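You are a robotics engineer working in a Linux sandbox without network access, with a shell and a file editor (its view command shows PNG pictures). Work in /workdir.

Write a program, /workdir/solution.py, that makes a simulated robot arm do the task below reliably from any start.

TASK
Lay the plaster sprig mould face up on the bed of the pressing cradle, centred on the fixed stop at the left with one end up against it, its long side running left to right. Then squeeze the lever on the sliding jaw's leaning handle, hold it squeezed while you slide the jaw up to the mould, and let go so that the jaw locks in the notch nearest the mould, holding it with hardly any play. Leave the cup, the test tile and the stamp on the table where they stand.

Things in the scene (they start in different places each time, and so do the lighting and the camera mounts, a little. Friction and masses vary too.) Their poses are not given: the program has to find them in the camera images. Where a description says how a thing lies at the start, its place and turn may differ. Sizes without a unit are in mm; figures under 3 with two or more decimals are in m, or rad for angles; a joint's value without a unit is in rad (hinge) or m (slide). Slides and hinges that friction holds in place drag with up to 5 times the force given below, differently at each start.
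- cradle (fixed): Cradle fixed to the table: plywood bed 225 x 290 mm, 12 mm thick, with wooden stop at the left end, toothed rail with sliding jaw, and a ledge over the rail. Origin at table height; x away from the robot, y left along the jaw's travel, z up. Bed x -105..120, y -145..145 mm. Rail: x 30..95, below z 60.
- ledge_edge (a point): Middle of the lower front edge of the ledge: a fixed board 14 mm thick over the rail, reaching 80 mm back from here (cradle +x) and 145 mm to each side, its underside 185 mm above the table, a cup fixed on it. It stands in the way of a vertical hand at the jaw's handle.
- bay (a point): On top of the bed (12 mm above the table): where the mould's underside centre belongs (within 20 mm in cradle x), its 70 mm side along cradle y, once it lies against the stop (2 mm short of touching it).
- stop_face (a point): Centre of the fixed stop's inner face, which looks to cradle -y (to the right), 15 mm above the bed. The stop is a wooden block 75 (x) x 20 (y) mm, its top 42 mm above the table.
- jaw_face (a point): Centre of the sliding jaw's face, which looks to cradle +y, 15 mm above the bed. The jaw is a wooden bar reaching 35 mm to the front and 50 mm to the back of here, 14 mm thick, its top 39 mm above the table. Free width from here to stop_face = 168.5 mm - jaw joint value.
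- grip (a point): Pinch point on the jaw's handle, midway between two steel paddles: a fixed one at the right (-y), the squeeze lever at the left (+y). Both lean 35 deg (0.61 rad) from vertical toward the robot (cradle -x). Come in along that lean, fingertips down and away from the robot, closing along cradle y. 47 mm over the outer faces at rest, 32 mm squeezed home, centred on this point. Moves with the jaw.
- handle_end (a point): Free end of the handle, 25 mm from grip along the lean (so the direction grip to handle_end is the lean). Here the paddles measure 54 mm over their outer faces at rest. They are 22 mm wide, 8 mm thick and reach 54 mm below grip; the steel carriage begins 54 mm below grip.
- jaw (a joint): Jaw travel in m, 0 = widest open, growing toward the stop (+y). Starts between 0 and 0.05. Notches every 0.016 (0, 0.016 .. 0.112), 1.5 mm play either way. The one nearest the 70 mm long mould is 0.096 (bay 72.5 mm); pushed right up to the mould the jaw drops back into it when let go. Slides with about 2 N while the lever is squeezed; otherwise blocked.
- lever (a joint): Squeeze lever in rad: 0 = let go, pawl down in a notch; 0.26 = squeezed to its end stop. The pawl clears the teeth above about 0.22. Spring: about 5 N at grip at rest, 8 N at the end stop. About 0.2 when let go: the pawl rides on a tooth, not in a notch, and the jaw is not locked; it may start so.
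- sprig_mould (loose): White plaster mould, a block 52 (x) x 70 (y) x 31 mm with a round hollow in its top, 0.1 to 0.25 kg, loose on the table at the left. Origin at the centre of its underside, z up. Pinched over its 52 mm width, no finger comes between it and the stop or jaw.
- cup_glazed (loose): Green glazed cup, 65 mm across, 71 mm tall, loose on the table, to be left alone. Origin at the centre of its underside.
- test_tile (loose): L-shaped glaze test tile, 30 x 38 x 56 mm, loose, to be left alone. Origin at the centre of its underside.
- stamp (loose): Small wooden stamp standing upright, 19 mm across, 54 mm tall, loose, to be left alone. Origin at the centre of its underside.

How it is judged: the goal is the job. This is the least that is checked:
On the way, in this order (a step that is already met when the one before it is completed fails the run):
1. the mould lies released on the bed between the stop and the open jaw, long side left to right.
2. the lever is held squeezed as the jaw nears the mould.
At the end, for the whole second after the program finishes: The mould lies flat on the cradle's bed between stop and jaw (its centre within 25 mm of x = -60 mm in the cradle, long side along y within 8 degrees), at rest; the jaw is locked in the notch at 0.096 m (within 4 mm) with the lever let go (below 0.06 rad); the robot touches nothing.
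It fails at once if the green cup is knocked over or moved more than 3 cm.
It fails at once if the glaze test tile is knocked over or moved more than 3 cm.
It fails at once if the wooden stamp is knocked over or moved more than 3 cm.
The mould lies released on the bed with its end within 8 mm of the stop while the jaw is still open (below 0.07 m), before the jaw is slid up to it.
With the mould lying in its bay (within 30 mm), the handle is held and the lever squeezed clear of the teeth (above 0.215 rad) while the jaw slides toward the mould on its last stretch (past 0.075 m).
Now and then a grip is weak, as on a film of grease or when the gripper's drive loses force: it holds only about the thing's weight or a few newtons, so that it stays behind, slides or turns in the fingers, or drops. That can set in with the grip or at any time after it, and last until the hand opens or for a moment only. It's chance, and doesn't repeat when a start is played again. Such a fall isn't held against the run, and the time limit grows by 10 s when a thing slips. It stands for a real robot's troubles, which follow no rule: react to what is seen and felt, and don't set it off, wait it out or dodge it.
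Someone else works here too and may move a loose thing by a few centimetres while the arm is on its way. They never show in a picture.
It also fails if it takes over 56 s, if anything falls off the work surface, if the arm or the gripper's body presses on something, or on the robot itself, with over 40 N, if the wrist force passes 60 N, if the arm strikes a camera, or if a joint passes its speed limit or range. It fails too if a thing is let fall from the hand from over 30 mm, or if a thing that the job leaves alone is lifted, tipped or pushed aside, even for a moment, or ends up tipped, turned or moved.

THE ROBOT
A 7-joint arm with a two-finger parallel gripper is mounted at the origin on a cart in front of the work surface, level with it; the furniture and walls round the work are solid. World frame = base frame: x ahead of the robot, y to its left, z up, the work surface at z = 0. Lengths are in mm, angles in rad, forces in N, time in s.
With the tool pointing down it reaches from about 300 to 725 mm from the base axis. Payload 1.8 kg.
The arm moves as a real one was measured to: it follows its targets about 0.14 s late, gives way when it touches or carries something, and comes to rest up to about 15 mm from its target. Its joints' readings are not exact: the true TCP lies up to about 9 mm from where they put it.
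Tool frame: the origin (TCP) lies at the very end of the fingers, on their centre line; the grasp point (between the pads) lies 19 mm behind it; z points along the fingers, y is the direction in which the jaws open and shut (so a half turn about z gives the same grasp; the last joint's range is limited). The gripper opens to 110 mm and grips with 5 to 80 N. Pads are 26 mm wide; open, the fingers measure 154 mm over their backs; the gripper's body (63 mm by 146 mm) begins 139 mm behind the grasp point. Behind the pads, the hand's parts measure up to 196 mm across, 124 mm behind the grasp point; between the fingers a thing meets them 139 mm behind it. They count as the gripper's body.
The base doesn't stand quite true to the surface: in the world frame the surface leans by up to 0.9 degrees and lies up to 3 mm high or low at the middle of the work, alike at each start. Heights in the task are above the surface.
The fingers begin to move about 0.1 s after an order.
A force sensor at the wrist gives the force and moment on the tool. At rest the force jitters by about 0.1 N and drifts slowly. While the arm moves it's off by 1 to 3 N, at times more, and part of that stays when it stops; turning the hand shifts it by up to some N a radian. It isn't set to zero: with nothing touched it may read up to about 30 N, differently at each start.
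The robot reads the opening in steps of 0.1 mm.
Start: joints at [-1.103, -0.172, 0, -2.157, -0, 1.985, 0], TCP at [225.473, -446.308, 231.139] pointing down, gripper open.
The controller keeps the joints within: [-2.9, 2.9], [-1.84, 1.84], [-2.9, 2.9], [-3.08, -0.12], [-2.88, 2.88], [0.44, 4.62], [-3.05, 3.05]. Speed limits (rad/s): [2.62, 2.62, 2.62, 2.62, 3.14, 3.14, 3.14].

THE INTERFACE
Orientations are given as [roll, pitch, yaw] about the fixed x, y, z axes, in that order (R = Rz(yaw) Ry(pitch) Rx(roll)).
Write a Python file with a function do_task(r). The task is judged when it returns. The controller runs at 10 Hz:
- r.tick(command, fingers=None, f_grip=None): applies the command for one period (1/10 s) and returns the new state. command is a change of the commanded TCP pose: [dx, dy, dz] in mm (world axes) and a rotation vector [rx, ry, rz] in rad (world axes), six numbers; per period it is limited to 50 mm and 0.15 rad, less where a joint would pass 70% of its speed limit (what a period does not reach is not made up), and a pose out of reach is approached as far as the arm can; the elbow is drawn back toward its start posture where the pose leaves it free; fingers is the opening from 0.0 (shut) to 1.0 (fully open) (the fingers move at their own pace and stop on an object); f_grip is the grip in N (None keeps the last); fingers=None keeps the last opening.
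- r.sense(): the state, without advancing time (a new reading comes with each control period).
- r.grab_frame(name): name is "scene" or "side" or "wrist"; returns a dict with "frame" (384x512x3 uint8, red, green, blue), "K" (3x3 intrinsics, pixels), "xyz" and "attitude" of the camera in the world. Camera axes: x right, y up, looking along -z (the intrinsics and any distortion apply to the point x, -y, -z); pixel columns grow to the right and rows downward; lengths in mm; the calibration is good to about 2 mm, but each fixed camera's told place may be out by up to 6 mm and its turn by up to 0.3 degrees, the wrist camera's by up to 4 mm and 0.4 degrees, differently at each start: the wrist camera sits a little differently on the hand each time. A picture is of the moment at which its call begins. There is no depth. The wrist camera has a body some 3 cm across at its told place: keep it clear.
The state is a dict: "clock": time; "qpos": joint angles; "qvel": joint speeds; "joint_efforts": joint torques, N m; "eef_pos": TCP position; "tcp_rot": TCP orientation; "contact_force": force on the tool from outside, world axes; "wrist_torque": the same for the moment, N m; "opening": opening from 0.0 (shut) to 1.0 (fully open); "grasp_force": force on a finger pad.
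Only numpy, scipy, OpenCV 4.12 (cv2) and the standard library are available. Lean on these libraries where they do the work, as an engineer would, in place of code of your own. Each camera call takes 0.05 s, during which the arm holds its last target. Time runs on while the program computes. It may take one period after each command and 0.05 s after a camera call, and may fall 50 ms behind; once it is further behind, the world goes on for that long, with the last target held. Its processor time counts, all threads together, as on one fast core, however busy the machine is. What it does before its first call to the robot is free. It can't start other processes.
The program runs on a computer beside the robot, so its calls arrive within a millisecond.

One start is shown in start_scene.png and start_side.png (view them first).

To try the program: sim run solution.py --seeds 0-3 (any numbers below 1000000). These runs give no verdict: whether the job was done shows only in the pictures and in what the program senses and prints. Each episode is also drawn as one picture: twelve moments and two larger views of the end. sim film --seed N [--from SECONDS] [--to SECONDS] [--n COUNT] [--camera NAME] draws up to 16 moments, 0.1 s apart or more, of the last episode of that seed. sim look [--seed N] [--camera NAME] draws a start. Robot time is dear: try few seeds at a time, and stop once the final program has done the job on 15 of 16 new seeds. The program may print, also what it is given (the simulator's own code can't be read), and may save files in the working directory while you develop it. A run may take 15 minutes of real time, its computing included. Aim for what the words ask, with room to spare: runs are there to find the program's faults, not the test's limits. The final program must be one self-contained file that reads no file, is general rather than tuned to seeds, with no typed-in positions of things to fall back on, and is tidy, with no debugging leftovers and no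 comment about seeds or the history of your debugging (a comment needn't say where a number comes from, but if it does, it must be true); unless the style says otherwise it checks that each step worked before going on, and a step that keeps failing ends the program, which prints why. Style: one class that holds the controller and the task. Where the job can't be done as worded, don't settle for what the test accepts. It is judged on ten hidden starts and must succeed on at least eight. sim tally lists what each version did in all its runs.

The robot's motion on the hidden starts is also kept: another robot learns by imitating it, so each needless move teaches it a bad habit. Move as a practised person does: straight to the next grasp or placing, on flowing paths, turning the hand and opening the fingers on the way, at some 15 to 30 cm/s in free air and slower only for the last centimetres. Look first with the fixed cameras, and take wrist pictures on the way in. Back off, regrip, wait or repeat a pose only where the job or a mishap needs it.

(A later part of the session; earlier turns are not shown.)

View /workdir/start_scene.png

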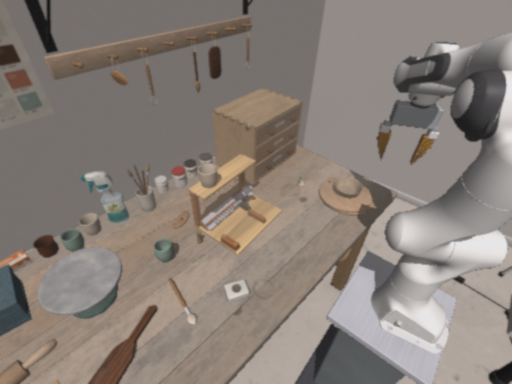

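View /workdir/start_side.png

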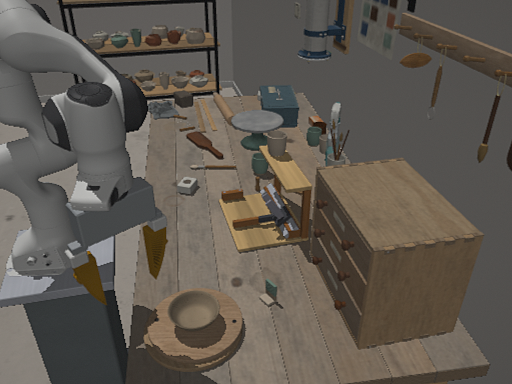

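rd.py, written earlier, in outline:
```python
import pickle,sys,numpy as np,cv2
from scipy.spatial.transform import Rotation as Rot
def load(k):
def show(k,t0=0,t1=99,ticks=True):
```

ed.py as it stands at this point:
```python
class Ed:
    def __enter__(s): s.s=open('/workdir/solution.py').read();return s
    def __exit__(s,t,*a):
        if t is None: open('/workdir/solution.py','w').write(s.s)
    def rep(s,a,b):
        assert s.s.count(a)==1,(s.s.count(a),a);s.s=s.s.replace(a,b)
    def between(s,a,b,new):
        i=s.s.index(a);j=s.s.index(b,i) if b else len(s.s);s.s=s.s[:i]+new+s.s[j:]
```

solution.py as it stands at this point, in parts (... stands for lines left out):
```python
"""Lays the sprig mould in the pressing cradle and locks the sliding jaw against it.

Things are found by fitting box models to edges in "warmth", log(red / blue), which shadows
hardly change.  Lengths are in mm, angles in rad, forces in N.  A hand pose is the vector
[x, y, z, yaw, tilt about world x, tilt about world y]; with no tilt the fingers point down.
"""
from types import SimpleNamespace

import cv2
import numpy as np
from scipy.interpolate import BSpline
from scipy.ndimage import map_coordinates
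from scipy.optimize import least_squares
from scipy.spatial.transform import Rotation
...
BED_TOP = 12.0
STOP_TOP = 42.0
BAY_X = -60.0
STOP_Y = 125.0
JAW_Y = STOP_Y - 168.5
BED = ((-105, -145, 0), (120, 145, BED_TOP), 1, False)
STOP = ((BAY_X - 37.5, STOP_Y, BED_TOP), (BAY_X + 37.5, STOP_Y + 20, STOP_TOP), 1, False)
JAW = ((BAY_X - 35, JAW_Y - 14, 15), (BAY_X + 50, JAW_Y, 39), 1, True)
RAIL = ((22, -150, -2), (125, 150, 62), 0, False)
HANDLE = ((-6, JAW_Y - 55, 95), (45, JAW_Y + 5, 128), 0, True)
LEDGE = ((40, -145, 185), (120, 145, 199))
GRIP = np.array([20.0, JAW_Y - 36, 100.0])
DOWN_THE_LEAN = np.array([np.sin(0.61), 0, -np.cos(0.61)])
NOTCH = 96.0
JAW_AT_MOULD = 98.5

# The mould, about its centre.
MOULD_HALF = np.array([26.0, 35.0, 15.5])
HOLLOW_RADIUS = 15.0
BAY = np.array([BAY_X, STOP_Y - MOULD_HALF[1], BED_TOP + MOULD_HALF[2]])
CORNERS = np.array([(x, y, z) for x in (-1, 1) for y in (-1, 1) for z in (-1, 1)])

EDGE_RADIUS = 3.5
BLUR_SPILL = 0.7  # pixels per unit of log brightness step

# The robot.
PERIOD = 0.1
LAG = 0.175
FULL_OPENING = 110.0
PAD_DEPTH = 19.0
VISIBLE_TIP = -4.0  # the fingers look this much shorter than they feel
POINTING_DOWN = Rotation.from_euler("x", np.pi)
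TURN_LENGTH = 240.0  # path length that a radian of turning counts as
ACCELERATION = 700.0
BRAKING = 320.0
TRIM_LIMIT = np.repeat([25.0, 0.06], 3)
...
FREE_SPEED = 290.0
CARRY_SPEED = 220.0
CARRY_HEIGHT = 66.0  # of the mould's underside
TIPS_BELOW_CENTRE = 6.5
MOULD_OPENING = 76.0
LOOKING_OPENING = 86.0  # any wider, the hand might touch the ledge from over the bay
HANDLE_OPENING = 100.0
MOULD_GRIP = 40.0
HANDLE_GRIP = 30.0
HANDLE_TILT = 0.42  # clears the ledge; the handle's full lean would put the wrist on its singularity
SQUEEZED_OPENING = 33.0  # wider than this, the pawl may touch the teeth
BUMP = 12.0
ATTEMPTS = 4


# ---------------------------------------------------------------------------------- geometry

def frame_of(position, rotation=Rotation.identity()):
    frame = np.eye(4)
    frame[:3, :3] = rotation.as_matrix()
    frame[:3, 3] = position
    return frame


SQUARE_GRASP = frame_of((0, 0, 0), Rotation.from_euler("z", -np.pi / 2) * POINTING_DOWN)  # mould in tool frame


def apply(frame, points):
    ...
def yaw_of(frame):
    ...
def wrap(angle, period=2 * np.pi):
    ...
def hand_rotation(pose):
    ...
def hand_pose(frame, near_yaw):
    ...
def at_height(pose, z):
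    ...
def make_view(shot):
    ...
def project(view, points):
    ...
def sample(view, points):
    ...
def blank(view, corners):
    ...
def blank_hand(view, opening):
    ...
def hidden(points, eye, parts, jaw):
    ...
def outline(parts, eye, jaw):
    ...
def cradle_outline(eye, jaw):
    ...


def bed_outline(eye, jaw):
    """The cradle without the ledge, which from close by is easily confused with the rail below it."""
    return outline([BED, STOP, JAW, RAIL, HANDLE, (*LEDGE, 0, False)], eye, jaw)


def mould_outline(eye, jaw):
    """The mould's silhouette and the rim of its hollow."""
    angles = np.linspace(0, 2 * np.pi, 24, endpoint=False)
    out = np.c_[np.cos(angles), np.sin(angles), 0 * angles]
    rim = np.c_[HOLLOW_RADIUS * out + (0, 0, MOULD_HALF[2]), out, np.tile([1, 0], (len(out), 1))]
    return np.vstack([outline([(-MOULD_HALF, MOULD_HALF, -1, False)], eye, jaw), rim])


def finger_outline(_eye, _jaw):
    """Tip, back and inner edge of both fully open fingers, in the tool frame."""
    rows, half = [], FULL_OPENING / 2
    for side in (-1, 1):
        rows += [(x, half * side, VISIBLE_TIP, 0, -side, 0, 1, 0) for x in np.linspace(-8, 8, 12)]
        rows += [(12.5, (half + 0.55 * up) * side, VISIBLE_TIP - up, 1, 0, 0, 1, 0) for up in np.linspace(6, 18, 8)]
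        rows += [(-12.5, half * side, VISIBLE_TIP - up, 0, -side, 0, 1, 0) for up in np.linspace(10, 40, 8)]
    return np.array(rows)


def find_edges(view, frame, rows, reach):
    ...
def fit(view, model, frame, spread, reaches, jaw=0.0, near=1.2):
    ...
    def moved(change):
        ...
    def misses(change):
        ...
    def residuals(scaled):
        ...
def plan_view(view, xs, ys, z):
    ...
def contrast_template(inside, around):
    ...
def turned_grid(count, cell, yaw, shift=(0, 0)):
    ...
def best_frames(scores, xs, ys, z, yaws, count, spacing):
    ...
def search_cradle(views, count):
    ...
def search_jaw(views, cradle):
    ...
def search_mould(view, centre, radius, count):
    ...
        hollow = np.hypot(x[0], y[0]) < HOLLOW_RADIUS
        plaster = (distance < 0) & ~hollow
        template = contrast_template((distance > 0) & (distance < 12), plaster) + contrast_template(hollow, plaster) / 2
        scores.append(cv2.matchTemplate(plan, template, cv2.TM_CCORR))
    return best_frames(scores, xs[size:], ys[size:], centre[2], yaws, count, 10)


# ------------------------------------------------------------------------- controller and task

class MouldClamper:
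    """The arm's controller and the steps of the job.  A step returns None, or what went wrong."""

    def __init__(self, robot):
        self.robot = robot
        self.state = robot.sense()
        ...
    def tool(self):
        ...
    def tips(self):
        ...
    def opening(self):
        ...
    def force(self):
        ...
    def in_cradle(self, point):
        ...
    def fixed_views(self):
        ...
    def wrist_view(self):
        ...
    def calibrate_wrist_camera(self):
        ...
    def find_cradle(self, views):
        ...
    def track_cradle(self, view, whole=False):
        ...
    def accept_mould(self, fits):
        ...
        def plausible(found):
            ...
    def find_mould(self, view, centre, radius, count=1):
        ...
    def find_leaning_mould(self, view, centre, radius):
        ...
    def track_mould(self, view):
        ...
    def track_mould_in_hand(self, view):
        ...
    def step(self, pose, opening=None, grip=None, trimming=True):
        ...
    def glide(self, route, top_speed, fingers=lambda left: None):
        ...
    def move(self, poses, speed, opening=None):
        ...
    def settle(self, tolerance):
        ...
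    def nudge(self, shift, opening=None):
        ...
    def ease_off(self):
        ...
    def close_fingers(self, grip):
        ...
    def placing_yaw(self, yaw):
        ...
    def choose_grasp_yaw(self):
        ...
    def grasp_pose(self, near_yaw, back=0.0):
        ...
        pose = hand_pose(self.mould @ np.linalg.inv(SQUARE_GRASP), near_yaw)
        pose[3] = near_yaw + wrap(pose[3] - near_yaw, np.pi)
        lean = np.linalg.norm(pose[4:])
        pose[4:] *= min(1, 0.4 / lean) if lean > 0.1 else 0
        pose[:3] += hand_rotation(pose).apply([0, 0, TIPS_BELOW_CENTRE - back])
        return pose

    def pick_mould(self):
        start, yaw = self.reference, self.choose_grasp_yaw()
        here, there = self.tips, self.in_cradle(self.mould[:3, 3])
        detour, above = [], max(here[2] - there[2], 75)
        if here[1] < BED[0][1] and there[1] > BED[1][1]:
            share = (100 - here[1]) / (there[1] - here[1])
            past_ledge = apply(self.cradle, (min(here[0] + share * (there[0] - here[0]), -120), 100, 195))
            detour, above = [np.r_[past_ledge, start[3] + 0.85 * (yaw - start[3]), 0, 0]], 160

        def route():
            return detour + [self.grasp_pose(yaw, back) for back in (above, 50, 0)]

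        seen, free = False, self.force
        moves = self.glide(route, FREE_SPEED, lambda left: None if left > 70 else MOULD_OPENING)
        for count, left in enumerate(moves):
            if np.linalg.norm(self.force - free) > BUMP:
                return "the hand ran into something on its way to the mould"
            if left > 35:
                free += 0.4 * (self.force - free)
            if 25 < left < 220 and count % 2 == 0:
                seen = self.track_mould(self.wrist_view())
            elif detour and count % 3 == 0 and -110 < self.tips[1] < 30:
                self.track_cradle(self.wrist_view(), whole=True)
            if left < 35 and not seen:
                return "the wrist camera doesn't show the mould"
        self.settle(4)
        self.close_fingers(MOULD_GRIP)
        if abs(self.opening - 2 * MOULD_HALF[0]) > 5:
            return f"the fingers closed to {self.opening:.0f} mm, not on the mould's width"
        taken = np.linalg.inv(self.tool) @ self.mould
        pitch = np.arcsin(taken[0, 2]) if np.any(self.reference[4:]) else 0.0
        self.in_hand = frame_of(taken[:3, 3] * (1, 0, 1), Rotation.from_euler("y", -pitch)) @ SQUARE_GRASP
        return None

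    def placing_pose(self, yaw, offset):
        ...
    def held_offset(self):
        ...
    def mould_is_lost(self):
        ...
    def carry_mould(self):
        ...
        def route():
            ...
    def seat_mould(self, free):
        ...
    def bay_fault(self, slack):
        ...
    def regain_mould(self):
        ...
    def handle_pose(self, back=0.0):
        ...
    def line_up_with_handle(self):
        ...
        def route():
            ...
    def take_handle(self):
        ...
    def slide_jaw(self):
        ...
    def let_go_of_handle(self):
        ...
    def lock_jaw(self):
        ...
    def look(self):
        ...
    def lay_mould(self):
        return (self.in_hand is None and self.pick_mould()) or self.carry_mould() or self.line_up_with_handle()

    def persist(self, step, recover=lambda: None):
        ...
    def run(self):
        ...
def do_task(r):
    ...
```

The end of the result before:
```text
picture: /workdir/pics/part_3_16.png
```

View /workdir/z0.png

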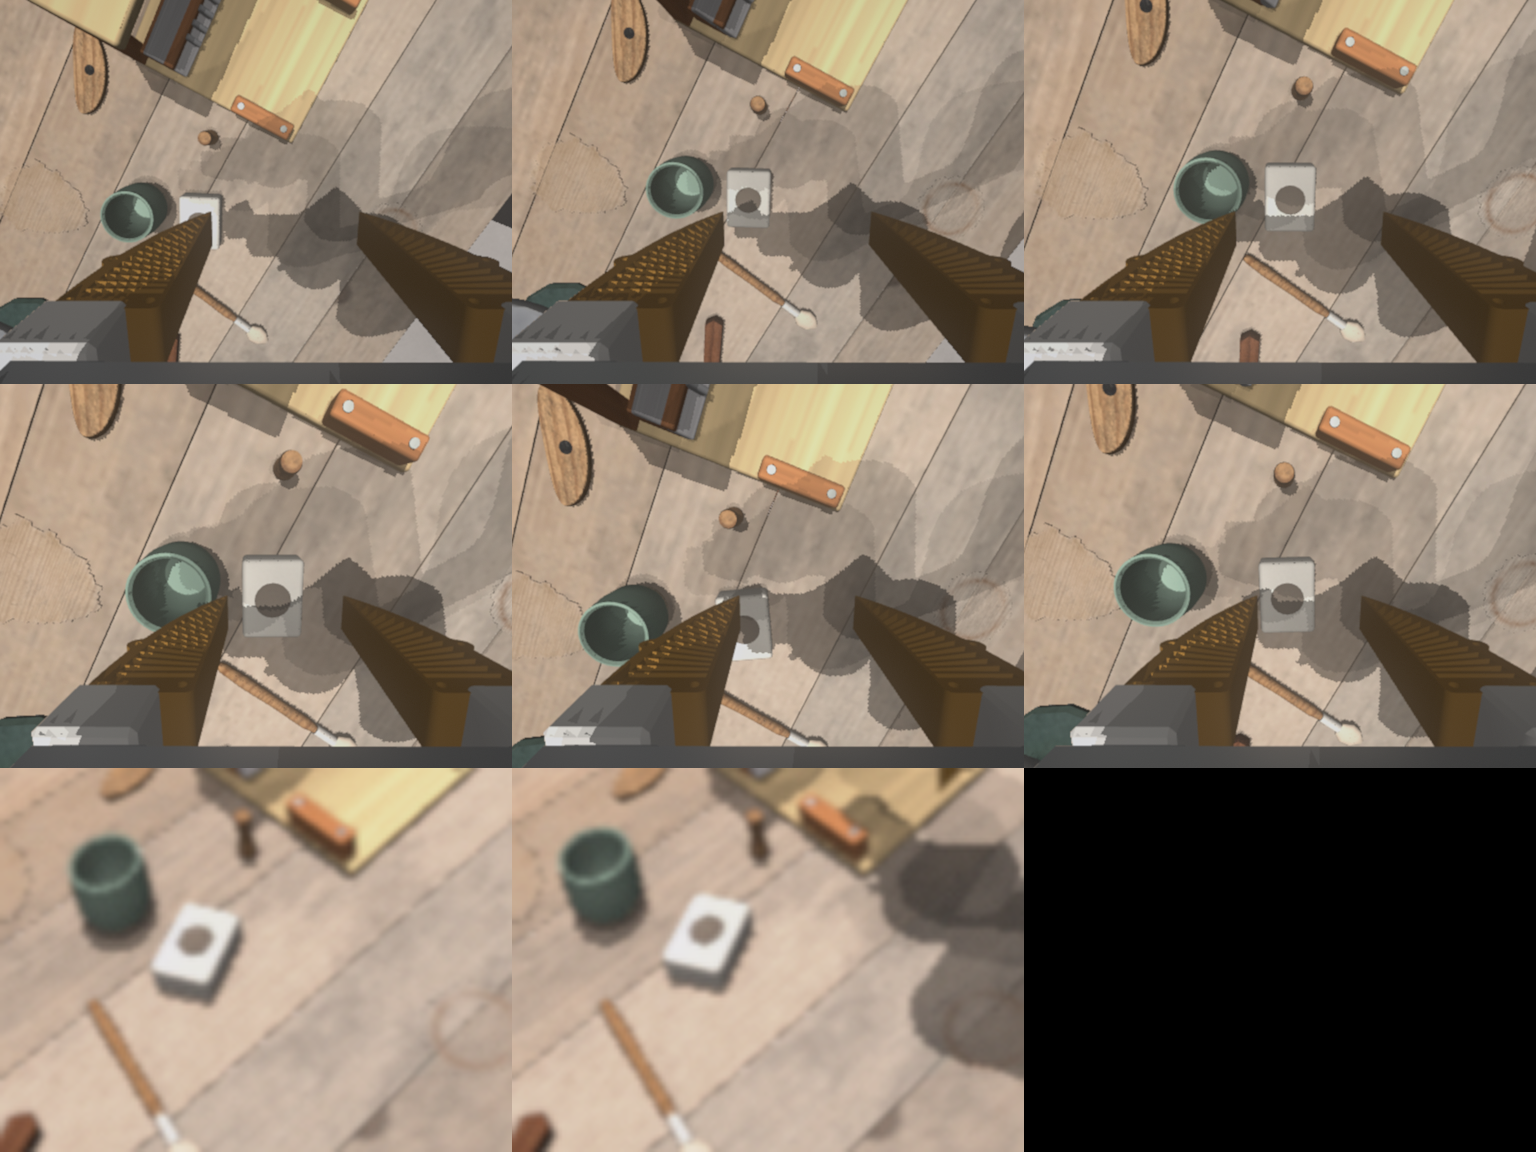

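```bash
cd /workdir && cat off.py; ls data | head -50; cat cap.py; python3 -c "
import rd,numpy as np,solution as S
for k in range(10):
    L=rd.load(k);T=L['ticks'];pk=[t for t in T if 'close_fingers/pick' in t['who']][0]
    d=np.linalg.inv(T[0]['mould'])@pk['mould']
    m=[f for f in L['fits'] if f['who'] in('find_mould','<listcomp>') and f['tick']>0 and f['model']=='mould_outline']
    print(k,d[:3,3],np.degrees(S.yaw_of(d)), [ (round(T[f['tick']]['clock'],1),round(f['support'],2)) for f in m[:3]])
"
```

```text
import solution as S
from solution import *
import pickle,time,rd,os,sys
np.set_printoptions(precision=1,suppress=True,linewidth=150)
D=[pickle.load(open(f'data/c{k}.pkl','rb')) for k in range(len(os.listdir('data')))]
for k in range(1,len(os.listdir('runs'))):
    L=rd.load(k);D.append({**{f['name']:f for f in L['frames'][:3]},'s':D[0]['s']})
_f=S.fit;sup=[]
def f(*a):
    r=_f(*a);sup.append('%s%.2f'%(a[1].__name__[0],r.support));return r
S.fit=f
for i,d in enumerate(D):
    class R:
        def sense(s): return d['s']
        def grab_frame(s,n): return d[n]
    sup.clear();m=MouldClamper(R());t=time.time();e=m.look()
    if e: print(i,e,sup);continue
    print(i,'%.2f'%(time.time()-t),m.mount_error,m.cradle[:3,3],'%.1f jaw %.1f'%(yaw_of(m.cradle)*57.3,m.jaw),m.mould[:3,3],'%.0f'%(yaw_of(m.mould)*57.3),end=' | ')
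    r=search_cradle(m.fixed_views(),1)[0];print(r[:2,3]-m.cradle[:2,3],'%.1f'%((yaw_of(r)-yaw_of(m.cradle))*57.3),*sup)
c0.pkl
c1.pkl
c10.pkl
c11.pkl
c12.pkl
c13.pkl
c2.pkl
c3.pkl
c4.pkl
c5.pkl
c6.pkl
c7.pkl
c8.pkl
c9.pkl
import pickle
def do_task(r):
    d={n:r.grab_frame(n) for n in ("scene","side","wrist")}
    d['s']=r.sense()
    for k in range(999):
        try: f=open(f'/workdir/data/c{k}.pkl','xb');break
        except FileExistsError: pass
    pickle.dump(d,f);f.close();print(k)
0 [ 9.7  1.1 -0.0] 0.23701141460114566 [(3.0, np.float64(0.16))]
1 [ 23.5 -21.3  13.6] 0.19572903033518904 [(3.7, np.float64(1.0))]
2 [ 21.2 -10.3   1.7] 1.5430139742282134 [(3.4, np.float64(1.0))]
3 [ 2.4 -0.8  9.5] -1.129626717579043 []
4 [ 2.4 -0.8  9.5] -1.129626717579043 []
5 [9.8 5.6 2.2] 1.2722151912342967 []
6 [ 8.8  2.0 -3.5] -0.6463691297386146 [(3.1, np.float64(1.0)), (10.4, np.float64(1.0)), (10.8, np.float64(0.28))]
7 [10.1 -1.8 -0.5] -1.370785293593667 [(2.9, np.float64(1.0)), (6.2, np.float64(1.0)), (6.2, np.float64(0.17))]
8 [ 19.9 -13.4   4.0] -1.9085368723220468 [(3.2, np.float64(1.0)), (9.3, np.float64(0.21)), (9.3, np.float64(0.17))]
9 [10.2 -2.3  0.9] -1.2709602217016749 [(3.0, np.float64(1.0))]
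```

```bash
cd /workdir && cat > pv.py <<'E'
import solution as S
from solution import *
import pickle,rd,os
D=[pickle.load(open(f'data/c{k}.pkl','rb')) for k in range(14)]
for k in (1,2,3,5,6):
    L=rd.load(k);D.append({**{f['name']:f for f in L['frames'][:3]},'s':D[0]['s']})
def mk(d):
    class R:
        def sense(s): return d['s']
        def grab_frame(s,n): return d[n]
    m=MouldClamper(R());m.look();return m
if __name__=='__main__':
  ims=[]
  for i,d in enumerate(D):
    m=mk(d);v=make_view(d['scene'])
    xs=np.arange(150,-230,-1.25);ys=np.arange(480,100,-1.25)
    P=apply(m.cradle,np.stack(np.broadcast_arrays(xs[:,None],ys,30.),-1))
    a=cv2.remap(d['scene']['frame'][...,::-1].copy(),project(v,P).astype(np.float32),None,cv2.INTER_CUBIC)
    cv2.putText(a,str(i),(5,18),0,.6,(255,0,0),2);ims.append(a)
  ims+=[ims[0]*0]*(-len(ims)%5);cv2.imwrite('z0.png',np.vstack([np.hstack(ims[i:i+5]) for i in range(0,len(ims),5)]))
E
python3 pv.py
```

View /workdir/z0.png

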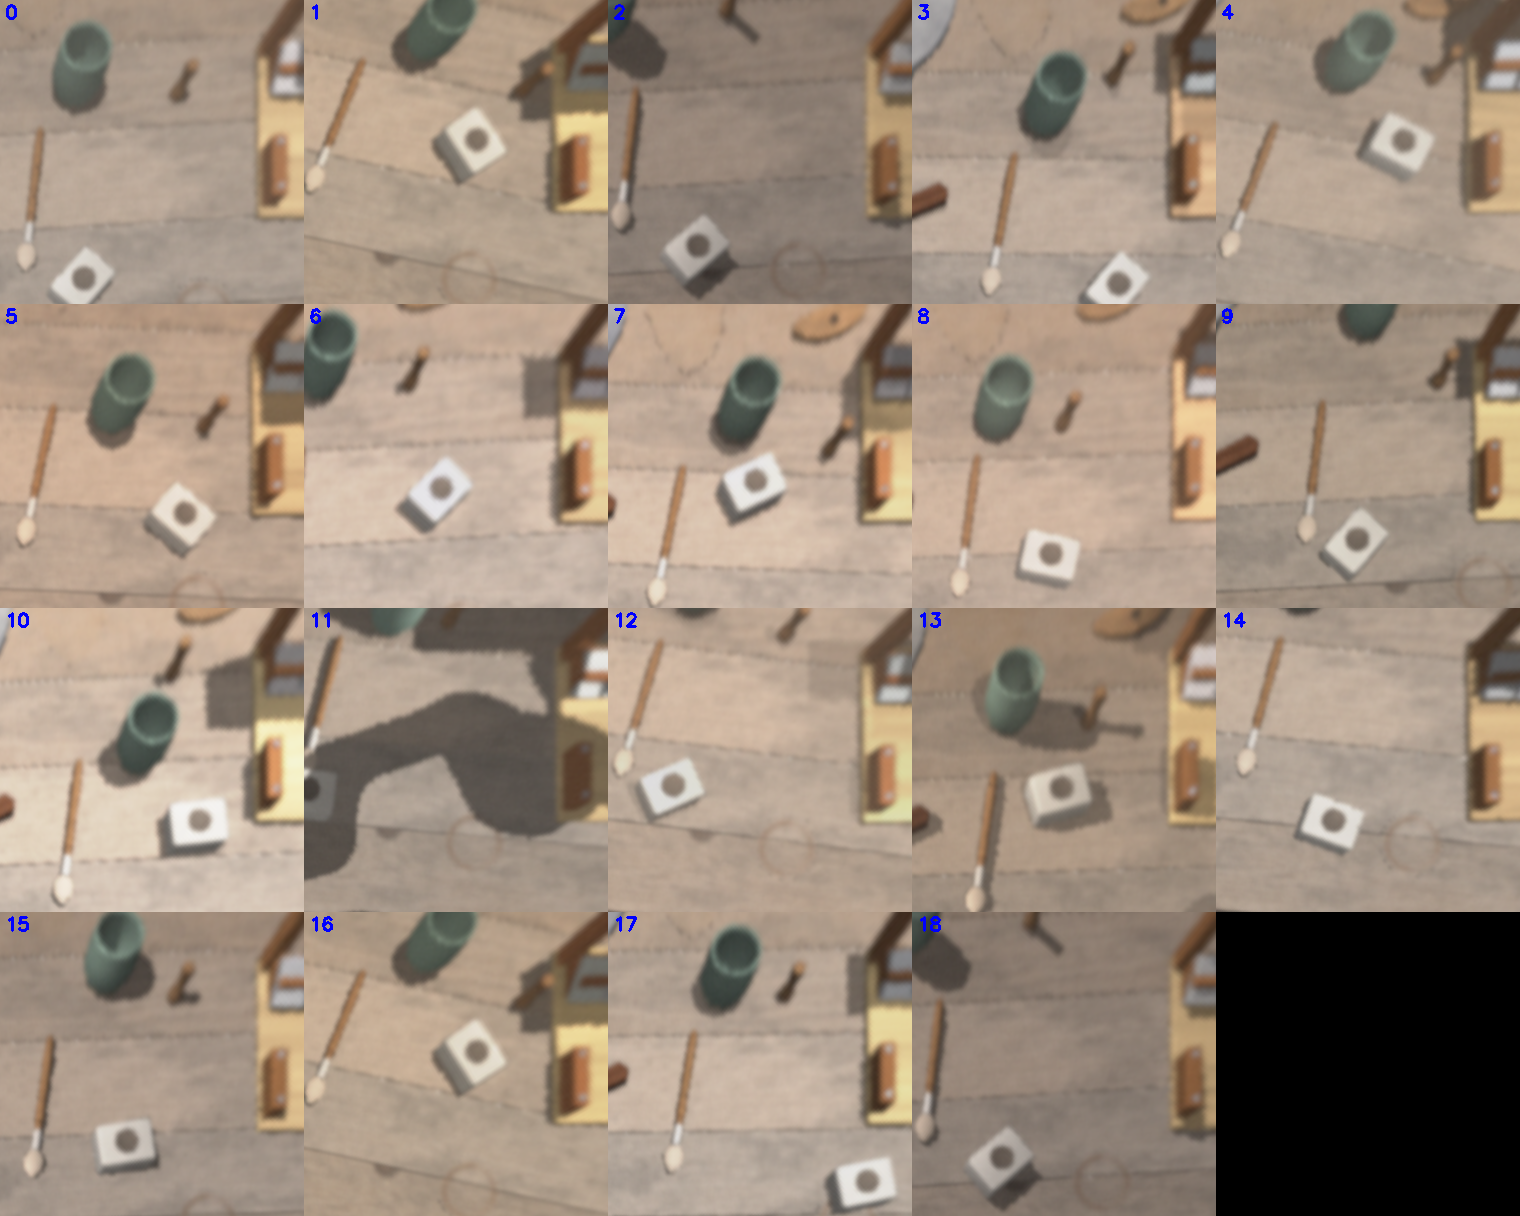

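```bash
cd /workdir && cp solution.py before_posts.py && cat > e1.py <<'E'
from ed import Ed
with Ed() as e:
    e.rep('from types import SimpleNamespace\n','from functools import partial\nfrom types import SimpleNamespace\n')
    e.rep('''EDGE_RADIUS = 3.5
''','''# Things to be left alone that stand near the mould, as upright posts.
CUP = SimpleNamespace(radius=32.5, height=71.0, contrast=-1)
STAMP = SimpleNamespace(radius=9.5, height=54.0, contrast=1)

EDGE_RADIUS = 3.5
''')
    e.rep('''CORNERS = np.array([(x, y, z) for x in (-1, 1) for y in (-1, 1) for z in (-1, 1)])
''','''WIDTH, LENGTH = 0, 1  # its axes
''')
    e.rep('''# ---------------------------------------------------------------------------------- geometry

''','''# ---------------------------------------------------------------------------------- geometry

CORNERS = np.array([(x, y, z) for x in (-1, 1) for y in (-1, 1) for z in (-1, 1)])
CIRCLE = np.array([(np.cos(angle), np.sin(angle), 0) for angle in np.linspace(0, 2 * np.pi, 24, endpoint=False)])


''')
    e.between('    angles = np.linspace(0, 2 * np.pi, 24, endpoint=False)\n','def finger_outline','''    rim = np.c_[HOLLOW_RADIUS * CIRCLE + (0, 0, MOULD_HALF[2]), CIRCLE, np.tile([1, 0], (len(CIRCLE), 1))]
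    return np.vstack([outline([(-MOULD_HALF, MOULD_HALF, -1, False)], eye, jaw), rim])


def post_outline(kind, eye, _jaw):
    """The near side of a post's foot and the far side of its top."""
    points = kind.radius * CIRCLE + np.outer(CIRCLE @ eye < kind.radius, (0, 0, kind.height))
    return np.c_[points, CIRCLE, np.tile([kind.contrast, 0], (len(CIRCLE), 1))]


''')
    e.rep('def mould_outline(eye, jaw):','def mould_outline(eye, jaw):')
    e.rep('''# ------------------------------------------------------------------------- controller and task
''','''def search_post(view, kind, centre, radius, count):
    """Rough frames of the likeliest posts round a point: patches that stand out on all four sides."""
    cell, size = 3.0, 44
    span = np.arange(-radius - size * cell, radius + size * cell, cell)
    xs, ys, top = centre[0] + span, centre[1] + span, centre[2] + kind.height
    plan = np.clip(kind.contrast * plan_view(view, xs, ys, top), 0, 0.3)
    foot = (view.eye - centre)[:2] * kind.height / (view.eye[2] - top)
    x, y = turned_grid(size, cell, np.arctan2(foot[1], foot[0]), foot / 2)
    x = np.sign(x) * np.maximum(abs(x) - np.linalg.norm(foot) / 2, 0)
    distance = np.hypot(x, y) - kind.radius
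    ring = (distance > 3) & (distance < 14)
    scores = [cv2.matchTemplate(plan, contrast_template(distance < -2, ring & side), cv2.TM_CCORR)
              for side in (x > abs(y), -x > abs(y), y > abs(x), -y > abs(x))]
    return best_frames([np.min(scores, axis=0)], xs[size:], ys[size:], centre[2], [0], count, 10), np.min(scores, axis=0)


# ------------------------------------------------------------------------- controller and task
''')
E
python3 e1.py; cat > pp.py <<'E'
from pv import *
import time
np.set_printoptions(precision=1,suppress=True,linewidth=200)
ims=[]
for i,d in enumerate(D):
    m=mk(d);v=make_view(d['scene'])
    blank(v,apply(m.mould,CORNERS*(MOULD_HALF+2)))
    blank(v,apply(m.cradle,(CORNERS+1)/2*np.subtract(BED[1],BED[0])+BED[0]))
    c=m.mould[:3,3]*(1,1,0)
    xs=np.arange(150,-230,-1.25);ys=np.arange(480,100,-1.25)
    P=apply(m.cradle,np.stack(np.broadcast_arrays(xs[:,None],ys,0.),-1))
    a=cv2.remap(d['scene']['frame'][...,::-1].copy(),project(v,P).astype(np.float32),None,cv2.INTER_CUBIC)
    print(i,end=' ')
    for kind in (CUP,STAMP):
        t=time.time();R,sc=search_post(v,kind,c,200,3)
        for r in R:
            f=fit(v,partial(post_outline,kind),r,(5,5,.5,1e-4,1e-4,1e-4,1),(8,4))
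            s=sc[int(round((r[0,3]-c[0]+200)/3)),int(round((r[1,3]-c[1]+200)/3))]
            print('%.2f/%.2f/%d(%.0f,%.0f)'%(s,f.support,f.hits,np.linalg.norm(f.frame[:2,3]-c[:2]),np.linalg.norm(f.frame[:2,3]-r[:2,3])),end=' ')
            p=m.in_cradle(f.frame[:3,3])
            if s>.05: cv2.circle(a,(int((480-p[1])/1.25),int((150-p[0])/1.25)),int(kind.radius/1.25),(255,0,0) if s>.12 else (0,0,255),1)
        print('%dms |'%((time.time()-t)*1e3),end=' ')
    print()
    cv2.putText(a,str(i),(5,18),0,.6,(255,0,0),2);ims.append(a)
ims+=[ims[0]*0]*(-len(ims)%5);cv2.imwrite('z0.png',np.vstack([np.hstack(ims[i:i+5]) for i in range(0,len(ims),5)]))
E
python3 pp.py
```

View /workdir/z0.png

```text
0 0.01/0.00/0(82,3) 0.01/0.25/6(124,7) 0.01/0.17/4(167,4) 75ms | 0.14/0.46/11(190,7) 0.13/0.29/7(213,4) 0.10/0.42/10(155,5) 73ms | 
1 0.18/0.54/13(144,3) 0.01/0.21/5(163,7) 0.01/0.10/2(104,5) 65ms | 0.19/0.86/12(109,6) 0.09/0.58/14(166,7) 0.08/0.38/9(171,3) 67ms | 
2 0.01/0.05/1(81,3) 0.01/0.17/4(150,4) 0.01/0.10/2(154,3) 66ms | 0.16/0.50/12(215,3) 0.15/0.29/7(238,3) 0.11/0.29/7(158,4) 77ms | 
3 0.01/0.08/2(212,4) 0.01/0.17/4(103,0) 0.01/0.17/4(201,4) 64ms | 0.08/0.38/9(163,7) 0.08/0.62/15(191,6) 0.07/0.33/8(172,3) 85ms | 
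4 0.12/0.29/7(116,3) 0.01/0.00/0(173,0) 0.01/0.21/5(272,2) 47ms | 0.13/0.94/16(112,3) 0.08/0.38/9(169,6) 0.07/0.38/9(193,3) 63ms | 
5 0.18/0.42/10(157,3) 0.01/0.25/6(182,4) 0.01/0.00/0(193,0) 66ms | 0.16/0.71/17(132,1) 0.08/0.46/11(187,4) 0.08/0.58/14(199,8) 85ms | 
6 0.17/0.50/12(210,5) 0.01/0.12/3(218,3) 0.01/0.00/0(224,0) 57ms | 0.12/0.67/16(153,3) 0.09/0.54/13(175,7) 0.09/0.42/10(184,3) 75ms | 
7 0.17/0.50/12(89,3) 0.01/0.08/2(195,5) 0.01/0.00/0(162,0) 44ms | 0.15/0.84/16(120,3) 0.11/0.46/11(117,6) 0.10/0.54/13(94,4) 55ms | 
8 0.15/0.50/12(193,5) 0.01/0.00/0(70,0) 0.01/0.12/3(184,6) 41ms | 0.14/0.75/18(178,1) 0.14/0.42/10(198,8) 0.10/0.33/8(124,2) 55ms | 
9 0.01/0.09/2(88,2) 0.01/0.17/4(165,3) 0.01/0.25/6(114,9) 50ms | 0.16/0.67/16(239,2) 0.14/0.46/11(173,6) 0.13/0.25/6(200,4) 55ms | 
10 0.16/0.50/12(126,5) 0.01/0.04/1(100,4) 0.01/0.04/1(193,1) 67ms | 0.11/0.62/15(158,6) 0.10/0.46/11(158,2) 0.09/0.88/21(203,5) 77ms | 
11 0.01/0.11/2(78,1) 0.01/0.17/4(77,2) 0.01/0.00/0(83,0) 52ms | 0.13/0.42/10(151,8) 0.12/0.33/8(166,5) 0.10/0.46/11(107,5) 71ms | 
12 0.01/0.14/3(72,4) 0.01/0.05/1(86,2) 0.01/0.17/4(127,2) 58ms | 0.14/0.42/10(179,7) 0.12/0.29/7(205,5) 0.10/0.46/11(106,2) 66ms | 
13 0.15/0.50/12(123,4) 0.01/0.29/7(144,10) 0.01/0.00/0(161,2) 66ms | 0.13/0.96/23(109,1) 0.10/0.50/12(90,2) 0.10/0.38/9(104,4) 60ms | 
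14 0.01/0.17/4(175,3) 0.01/0.10/2(91,5) 0.01/0.21/3(48,6) 74ms | 0.14/0.50/12(244,2) 0.10/0.46/11(168,6) 0.10/0.58/14(215,6) 89ms | 
15 0.03/0.08/2(202,4) 0.01/0.08/2(76,6) 0.01/0.12/3(180,5) 72ms | 0.18/0.54/13(207,2) 0.14/0.50/12(202,6) 0.12/0.46/11(130,4) 86ms | 
16 0.18/0.54/13(144,3) 0.01/0.17/4(164,6) 0.01/0.10/2(105,5) 62ms | 0.19/0.87/13(109,4) 0.09/0.54/13(166,7) 0.08/0.42/10(175,3) 81ms | 
17 0.01/0.09/2(97,1) 0.01/0.00/0(149,0) 0.01/0.00/0(182,0) 35ms | 0.09/0.38/9(264,4) 0.08/0.54/13(246,5) 0.06/0.21/5(271,10) 48ms | 
18 0.01/0.05/1(77,3) 0.01/0.21/5(150,7) 0.01/0.05/1(154,2) 47ms | 0.16/0.50/12(214,4) 0.15/0.29/7(238,3) 0.11/0.25/6(157,3) 50ms |
```

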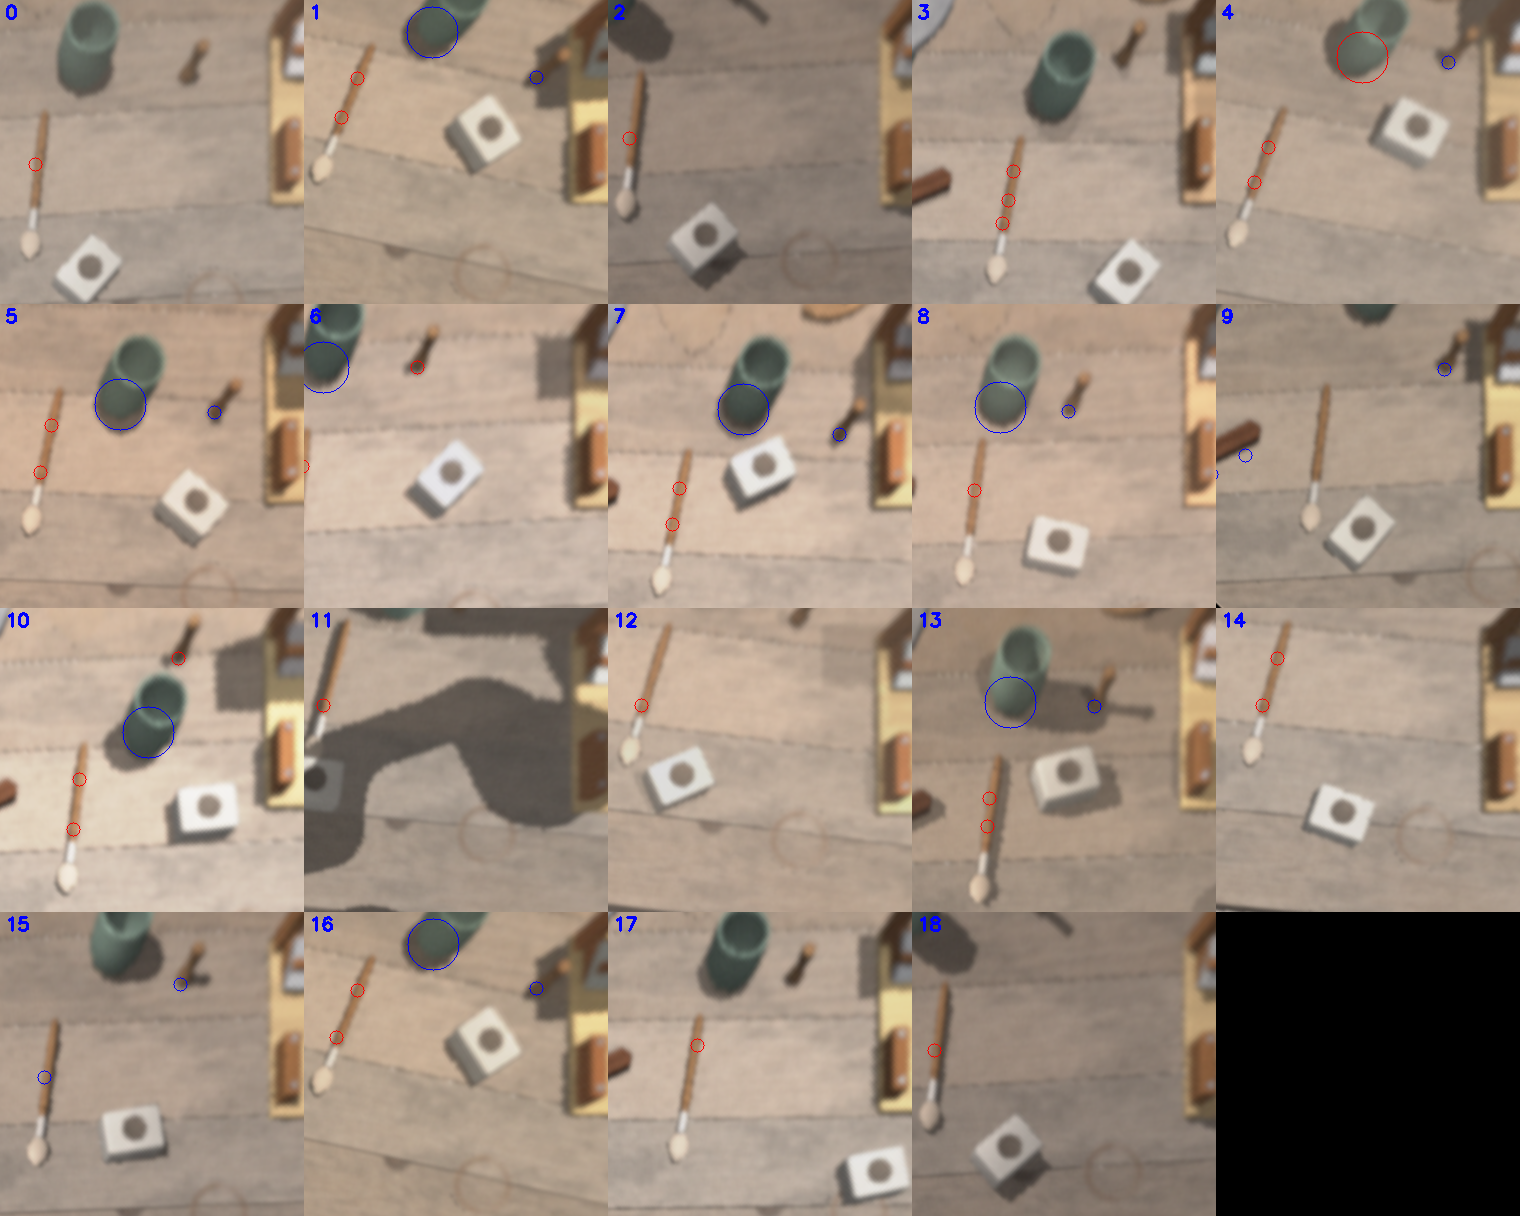

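```bash
cd /workdir && cat > e2.py <<'E'
from ed import Ed
with Ed() as e:
    e.between('CUP = Simple','\nEDGE_RADIUS','''Post = namedtuple("Post", "radius foot_radius height contrast")
CUP = Post(32.5, 25.0, 71.0, -1)
STAMP = Post(8.0, 9.5, 54.0, 1)
''')
    e.rep('from functools','from collections import namedtuple\nfrom functools')
    e.between('def post_outline','def finger_outline','''def post_outline(post, eye, _jaw):
    """Those parts of the rims of a post's top and foot that stand out against the table."""
    scale = eye[2] / (eye[2] - post.height)
    on_top = (scale * post.radius - (scale - 1) * CIRCLE @ eye > post.foot_radius)[:, None]
    points = np.where(on_top, post.radius * CIRCLE + (0, 0, post.height), post.foot_radius * CIRCLE)
    return np.c_[points, CIRCLE, np.tile([post.contrast, 0], (len(CIRCLE), 1))]


''')
    e.between('def search_post','# ------------------------------------------------------------------------- controller','''def search_post(view, post, centre, radius, count):
    """Rough frames of the likeliest posts round a point: patches that stand out on all four sides."""
    top = centre[2] + post.height
    foot = (view.eye - centre)[:2] * post.height / (view.eye[2] - top)
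    cell, half_length = 3.0, np.linalg.norm(foot) / 2
    size = int((2 * half_length + post.radius + 14) / cell)
    span = np.arange(-radius - size * cell, radius + size * cell, cell)
    xs, ys = centre[0] + span, centre[1] + span
    plan = np.clip(post.contrast * plan_view(view, xs, ys, top), 0, 0.3)
    x, y = turned_grid(size, cell, np.arctan2(foot[1], foot[0]), foot / 2)
    x -= np.clip(x, -half_length, half_length)
    distance = np.hypot(x, y) - post.radius
    ring = (distance > 3) & (distance < 14)
    scores = [cv2.matchTemplate(plan, contrast_template(distance < -1, ring & side), cv2.TM_CCORR)
              for side in (x > abs(y), -x > abs(y), y > abs(x), -y > abs(x))]
    return best_frames([np.min(scores, axis=0)], xs[size:], ys[size:], centre[2], [0], count, 10)


''')
E
python3 e2.py; cat > pp.py <<'E'
from pv import *
import time,sys
np.set_printoptions(precision=1,suppress=True,linewidth=200)
V=[]
for i,d in enumerate(D):
    m=mk(d);V.append(('s%d'%i,d['scene'],make_view(d['scene']),m.mould,m.cradle))
for k in (0,1,2,3,5,6,7,8,9):
    L=rd.load(k);T=L['ticks']
    for j,f in enumerate(L['frames']):
        if f['name']!='wrist' or not f['tick'] or f['tick']>=len(T): continue
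        t=T[f['tick']]
        if 'pick_mould' not in t['who'] or not any(g['n']-1==j and g['model']=='mould_outline' for g in L['fits']): continue
        if S.apply(np.linalg.inv(t['cradle']),t['mould'][:3,3])[1]<145: continue
        m.mount,m.mount_error,m.state=t['mount'],t['mount_error'],T[f['tick']-1]
        m.robot=SimpleNamespace(grab_frame=lambda n:f)
        V.append(('r%d.%d'%(k,j),f,m.wrist_view(),t['mould'],t['cradle']))
for n,f,v,M,C in V:
    blank(v,apply(M,CORNERS*(MOULD_HALF+2)))
    blank(v,apply(C,(CORNERS+1)/2*np.subtract(BED[1],BED[0])+BED[0]))
pickle.dump(V,open('V.pkl','wb'))
E
python3 pp.py; cat > pq.py <<'E'
from solution import *
import pickle,time
V=pickle.load(open('V.pkl','rb'))
def find(v,post,M,C,R=140):
    c=M[:3,3].copy();c[2]=C[2,3]
    return [fit(v,partial(post_outline,post),r,(6,6,1,1e-4,1e-4,1e-4,1),(12,7,4),near=1.5) for r in search_post(v,post,c,R,2)]
if __name__=='__main__':
  for fr in (20,23,26,29,32):
    print(fr,[ (n,max(g.hits for g in find(v,CUP._replace(foot_radius=fr),M,C))) for n,f,v,M,C in V if n in('s1','s4','s7','s10','s13','r8.4','r8.5','r8.6','r8.7','r8.13','r8.14')])
  for n,f,v,M,C in V:
    t=time.time();print('%-6s'%n,end='')
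    for post in (CUP,STAMP):
        for g in find(v,post,M,C):
            p=apply(np.linalg.inv(C),g.frame[:3,3]);print('%s%.2f/%2d(%4.0f,%4.0f)'%('*' if g.support>.65 else ' ',g.support,g.hits,p[0],p[1]),end=' ')
        print('|',end='')
    print('%dms'%((time.time()-t)*1e3))
E
python3 pq.py
```

```text
20 [('s1', np.int64(24)), ('s4', np.int64(24)), ('s7', np.int64(24)), ('s10', np.int64(24)), ('s13', np.int64(24)), ('r8.4', np.int64(16)), ('r8.5', np.int64(13)), ('r8.6', np.int64(10)), ('r8.7', np.int64(8)), ('r8.13', np.int64(16)), ('r8.14', np.int64(12))]
23 [('s1', np.int64(24)), ('s4', np.int64(24)), ('s7', np.int64(24)), ('s10', np.int64(24)), ('s13', np.int64(24)), ('r8.4', np.int64(14)), ('r8.5', np.int64(17)), ('r8.6', np.int64(13)), ('r8.7', np.int64(11)), ('r8.13', np.int64(11)), ('r8.14', np.int64(15))]
26 [('s1', np.int64(14)), ('s4', np.int64(14)), ('s7', np.int64(20)), ('s10', np.int64(14)), ('s13', np.int64(21)), ('r8.4', np.int64(10)), ('r8.5', np.int64(16)), ('r8.6', np.int64(15)), ('r8.7', np.int64(13)), ('r8.13', np.int64(8)), ('r8.14', np.int64(11))]
29 [('s1', np.int64(13)), ('s4', np.int64(13)), ('s7', np.int64(14)), ('s10', np.int64(13)), ('s13', np.int64(11)), ('r8.4', np.int64(10)), ('r8.5', np.int64(11)), ('r8.6', np.int64(11)), ('r8.7', np.int64(8)), ('r8.13', np.int64(9)), ('r8.14', np.int64(10))]
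32 [('s1', np.int64(13)), ('s4', np.int64(13)), ('s7', np.int64(11)), ('s10', np.int64(14)), ('s13', np.int64(10)), ('r8.4', np.int64(9)), ('r8.5', np.int64(9)), ('r8.6', np.int64(9)), ('r8.7', np.int64(7)), ('r8.13', np.int64(8)), ('r8.14', np.int64(8))]
s0     0.05/ 1(-180, 290)  0.17/ 4(-192, 502) | 0.42/10( -78, 525)  0.54/13( -70, 439) |149ms
s1    *0.88/21( 113, 315)  0.05/ 1(-122, 290) |*0.86/12(  55, 189)  0.00/ 0(  77, 272) |99ms
s2     0.05/ 1(-124, 294)  0.25/ 6(-141, 515) | 0.50/12( -42, 457)  0.38/ 9( -72, 461) |133ms
s3     0.21/ 5(-221, 325)  0.14/ 3(-212, 159) | 0.62/15(-132, 372)  0.54/13( -70, 356) |122ms
s4     0.58/14(  82, 304)  0.62/15(  70, 310) |*1.00/17(  74, 189)  0.00/ 0( -27, 187) |118ms
s5    *0.83/20(  27, 333)  0.26/ 5(-157, 342) |*1.00/24(  15, 213)  0.58/14(-205, 248) |136ms
s6     0.00/ 0(-187, 328)  0.17/ 4(-202, 402) |*0.71/17(  66, 340)  0.00/ 0(   9, 190) |94ms
s7    *0.92/22(  22, 309)  0.17/ 4(-216, 399) |*1.00/21( -14, 191)  0.58/14( -81, 393) |114ms
s8     0.00/ 0(-215, 261)  0.09/ 2(-209, 409) | 0.54/13( -88, 408)  0.62/15(-128, 413) |91ms
s9     0.12/ 3(-141, 218)  0.29/ 7(-150, 418) | 0.46/11( -38, 442) *0.67/16( -61, 360) |96ms
s10   *0.75/18( -13, 299)  0.54/13( -23, 303) | 0.50/12( -66, 384)  0.42/10( -31, 376) |117ms
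s11    0.14/ 3( -70, 400)  0.18/ 4( -56, 551) | 0.46/11(  60, 541)  0.38/ 9(  43, 591) |129ms
s12    0.14/ 3( -59, 471)  0.04/ 1( -82, 314) | 0.50/12(  62, 519)  0.50/12(  66, 430) |94ms
s13   *1.00/24(  37, 355)  0.12/ 3(-224, 389) |*1.00/24(  28, 251)  0.50/12( -86, 383) |104ms
s14    0.00/ 0( -72, 256)  0.36/ 5( -72, 315) | 0.62/15(  25, 427)  0.54/13(-125, 249) |122ms
s15    0.00/ 0(-176, 265)  0.19/ 3(-182, 393) | 0.46/11( -44, 423)  0.50/12( -86, 428) |130ms
s16   *1.00/24( 114, 315)  0.00/ 0(-121, 294) |*0.80/12(  55, 188)  0.00/ 0(  78, 274) |99ms
s17    0.14/ 3(-175, 255)  0.00/ 0(-179,  17) | 0.38/ 9(-255, 166)  0.00/ 0(-308, 148) |94ms
s18    0.05/ 1(-127, 297)  0.29/ 7(-140, 516) | 0.54/13( -42, 457)  0.42/10( -72, 461) |130ms
r0.4   0.00/ 0(-350, 419)  0.00/ 0(-326, 466) | 0.38/ 9( -83, 530)  0.33/ 8(-105, 408) |133ms
r0.5   0.00/ 0(-350, 450)  0.00/ 0(-324, 502) | 0.25/ 6( -79, 528)  0.42/10(-106, 448) |124ms
r0.6   0.10/ 1(-356, 477)  0.07/ 1(-350, 439) | 0.29/ 7( -74, 523)  0.00/ 0(-105, 434) |135ms
r0.7   0.00/ 0(-317, 262)  0.17/ 2(-299, 215) | 0.25/ 6( -74, 523)  0.29/ 7( -98, 423) |121ms
r0.8   0.00/ 0(-333, 414)  0.00/ 0(-300, 416) | 0.21/ 5( -82, 509)  0.42/10(-111, 420) |106ms
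r1.4   0.17/ 4(-259, 294)  0.08/ 2( -71, 231) | 0.29/ 7(-156, 235)  0.12/ 3(-110, 246) |120ms
r1.5   0.17/ 4( -89, 283)  0.00/ 0(  -2, 406) | 0.29/ 7(   6, 409)  0.38/ 9(-130, 213) |104ms
r1.6   0.21/ 3(-267, 229)  0.00/ 0( -70, 341) | 0.42/10(  14, 413)  0.08/ 2(-100, 248) |129ms
r1.7   0.00/ 0(-206, 259)  0.09/ 1(-197, 226) | 0.25/ 6(  18, 412)  0.21/ 5(-100, 254) |146ms
r2.4   0.60/ 6(-119, 464)  0.00/ 0(-251, 437) | 0.29/ 7( -97, 400)  0.25/ 6( -91, 431) |130ms
r2.5   0.00/ 0(-173, 452)  0.05/ 1(-170, 287) | 0.42/10(-102, 406)  0.33/ 8(-231, 222) |156ms
r2.6   0.05/ 1(-168, 287)  0.05/ 1( -54, 191) | 0.25/ 6( -88, 408)  0.29/ 7(-229, 226) |141ms
r2.7   0.06/ 1(-164, 453)  0.04/ 1(-138, 200) | 0.33/ 8( -91, 405)  0.29/ 7( -52, 476) |122ms
r3.4   0.17/ 2(  91, 308)  0.00/ 0( -85, 232) |*0.88/21(  53, 188)  0.21/ 5(  34, 395) |105ms
r3.5  *0.80/12( 113, 314)  0.00/ 0( -76, 340) |*0.79/19(  53, 188)  0.21/ 5(  42, 397) |109ms
r3.6  *0.80/12( 113, 315)  0.00/ 0( -71, 333) |*0.67/16(  53, 188)  0.21/ 5(  38, 399) |120ms
r5.4   0.07/ 1(-341, 243)  0.00/ 0(-184, 286) |*0.91/10( -47, 135)  0.29/ 7(-245, 156) |114ms
r5.5   0.14/ 2(-353, 288)  0.09/ 1(-137, 135) | 0.18/ 3( -50, 151)  0.08/ 1( -78, 154) |122ms
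r5.6   0.06/ 1(-346, 284)  0.00/ 0(-152, 200) |*0.71/ 5( -73, 137)  0.21/ 5(-238, 142) |98ms
r5.7   0.13/ 2(-324,  34)  0.00/ 0(-327, 261) |*0.71/ 5( -57, 137)  0.20/ 3( -84, 146) |103ms
r6.4   0.00/ 0(-299, 442)  0.29/ 4(-314, 400) | 0.33/ 8( -48, 425)  0.33/ 8(-188, 239) |130ms
r6.5   0.08/ 1(-302, 467)  0.24/ 4(-316, 423) | 0.00/ 0( -53, 449)  0.12/ 3(-144, 264) |103ms
r6.6   0.36/ 5(-316, 441)  0.10/ 1(-307, 480) | 0.25/ 6( -57, 437)  0.21/ 5(-166, 223) |97ms
r6.7   0.00/ 0(-271, 250)  0.17/ 2(-262, 205) | 0.29/ 7( -54, 435)  0.25/ 6(-152, 281) |85ms
r7.4   0.00/ 0(-212, 430)  0.00/ 0(-234, 393) | 0.55/ 6( -15, 455)  0.00/ 0( -46, 173) |54ms
r7.5   0.00/ 0(-224, 422)  0.06/ 1(-194, 443) | 0.00/ 0( -78, 177)  0.00/ 0(-106, 361) |48ms
r7.6   0.00/ 0(-192, 441)  0.00/ 0(-224, 433) | 0.00/ 0( -88, 177)  0.00/ 0(  13, 471) |38ms
r7.7   0.00/ 0(  48, 455)  0.00/ 0(-146, 351) | 0.08/ 2(  79, 350)  0.18/ 3( -84, 173) |68ms
r7.10  0.00/ 0(  48, 463)  0.06/ 1(-163, 353) | 0.46/ 6(-199, 286)  0.00/ 0(  19, 189) |62ms
r7.11  0.00/ 0(  48, 460)  0.07/ 1(-155, 374) | 0.00/ 0(  19, 189)  0.00/ 0( -67, 179) |53ms
r7.12  0.00/ 0(  48, 461)  0.07/ 1(-168, 377) | 0.36/ 4(-199, 288)  0.00/ 0( -77, 179) |66ms
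r7.13  0.00/ 0(  47, 459)  0.00/ 0(-179, 410) | 0.07/ 1( -77, 176)  0.00/ 0(   9, 471) |52ms
r8.4   0.63/12(  21, 307)  0.11/ 2(-185, 411) | 0.50/12(  -4, 195)  0.00/ 0(-125, 388) |75ms
r8.5  *0.78/18(  22, 305)  0.29/ 5(-195, 435) |*0.83/20( -14, 189)  0.25/ 6( -78, 364) |121ms
r8.6  *0.79/15(  21, 305)  0.21/ 5(  20, 276) |*1.00/24( -14, 189)  0.33/ 8( -54, 360) |98ms
r8.7  *0.87/13(  23, 307)  0.21/ 4(  28, 292) |*1.00/24( -13, 189)  0.33/ 8( -61, 357) |125ms
r8.8   0.00/ 0(-176, 235)  0.14/ 2(-192, 191) | 0.12/ 3( -62, 195)  0.00/ 0(  51, 195) |67ms
r8.11  0.07/ 1(-188, 261)  0.00/ 0(-185, 294) | 0.00/ 0( -67, 153)  0.00/ 0( -69, 186) |57ms
r8.12 *0.80/ 4(  44, 318)  0.00/ 0(  38, 337) | 0.50/12(  -4, 205)  0.57/ 8( -82, 347) |80ms
r8.13  0.53/10(  43, 315)  0.00/ 0(-173, 381) |*0.75/18( -14, 188)  0.29/ 7( -83, 355) |83ms
r8.14  0.50/12(  43, 313)  0.12/ 2(-183, 370) |*0.96/23( -14, 189)  0.24/ 5( -69, 358) |107ms
r9.5   0.00/ 0(-209, 425)  0.07/ 1(-228, 390) | 0.50/ 5( -24, 444)  0.00/ 0(   6, 174) |82ms
r9.6   0.00/ 0(-202, 433)  0.00/ 0(-231, 404) | 0.00/ 0(  -3, 464)  0.00/ 0(  10, 184) |50ms
r9.7   0.00/ 0(-196, 429)  0.04/ 1(-166, 343) | 0.42/10(  70, 338)  0.00/ 0(   5, 463) |75ms
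r9.8   0.10/ 2(  47, 435)  0.04/ 1(-151, 345) | 0.54/13(  69, 335)  0.04/ 1(   8, 210) |102ms
```

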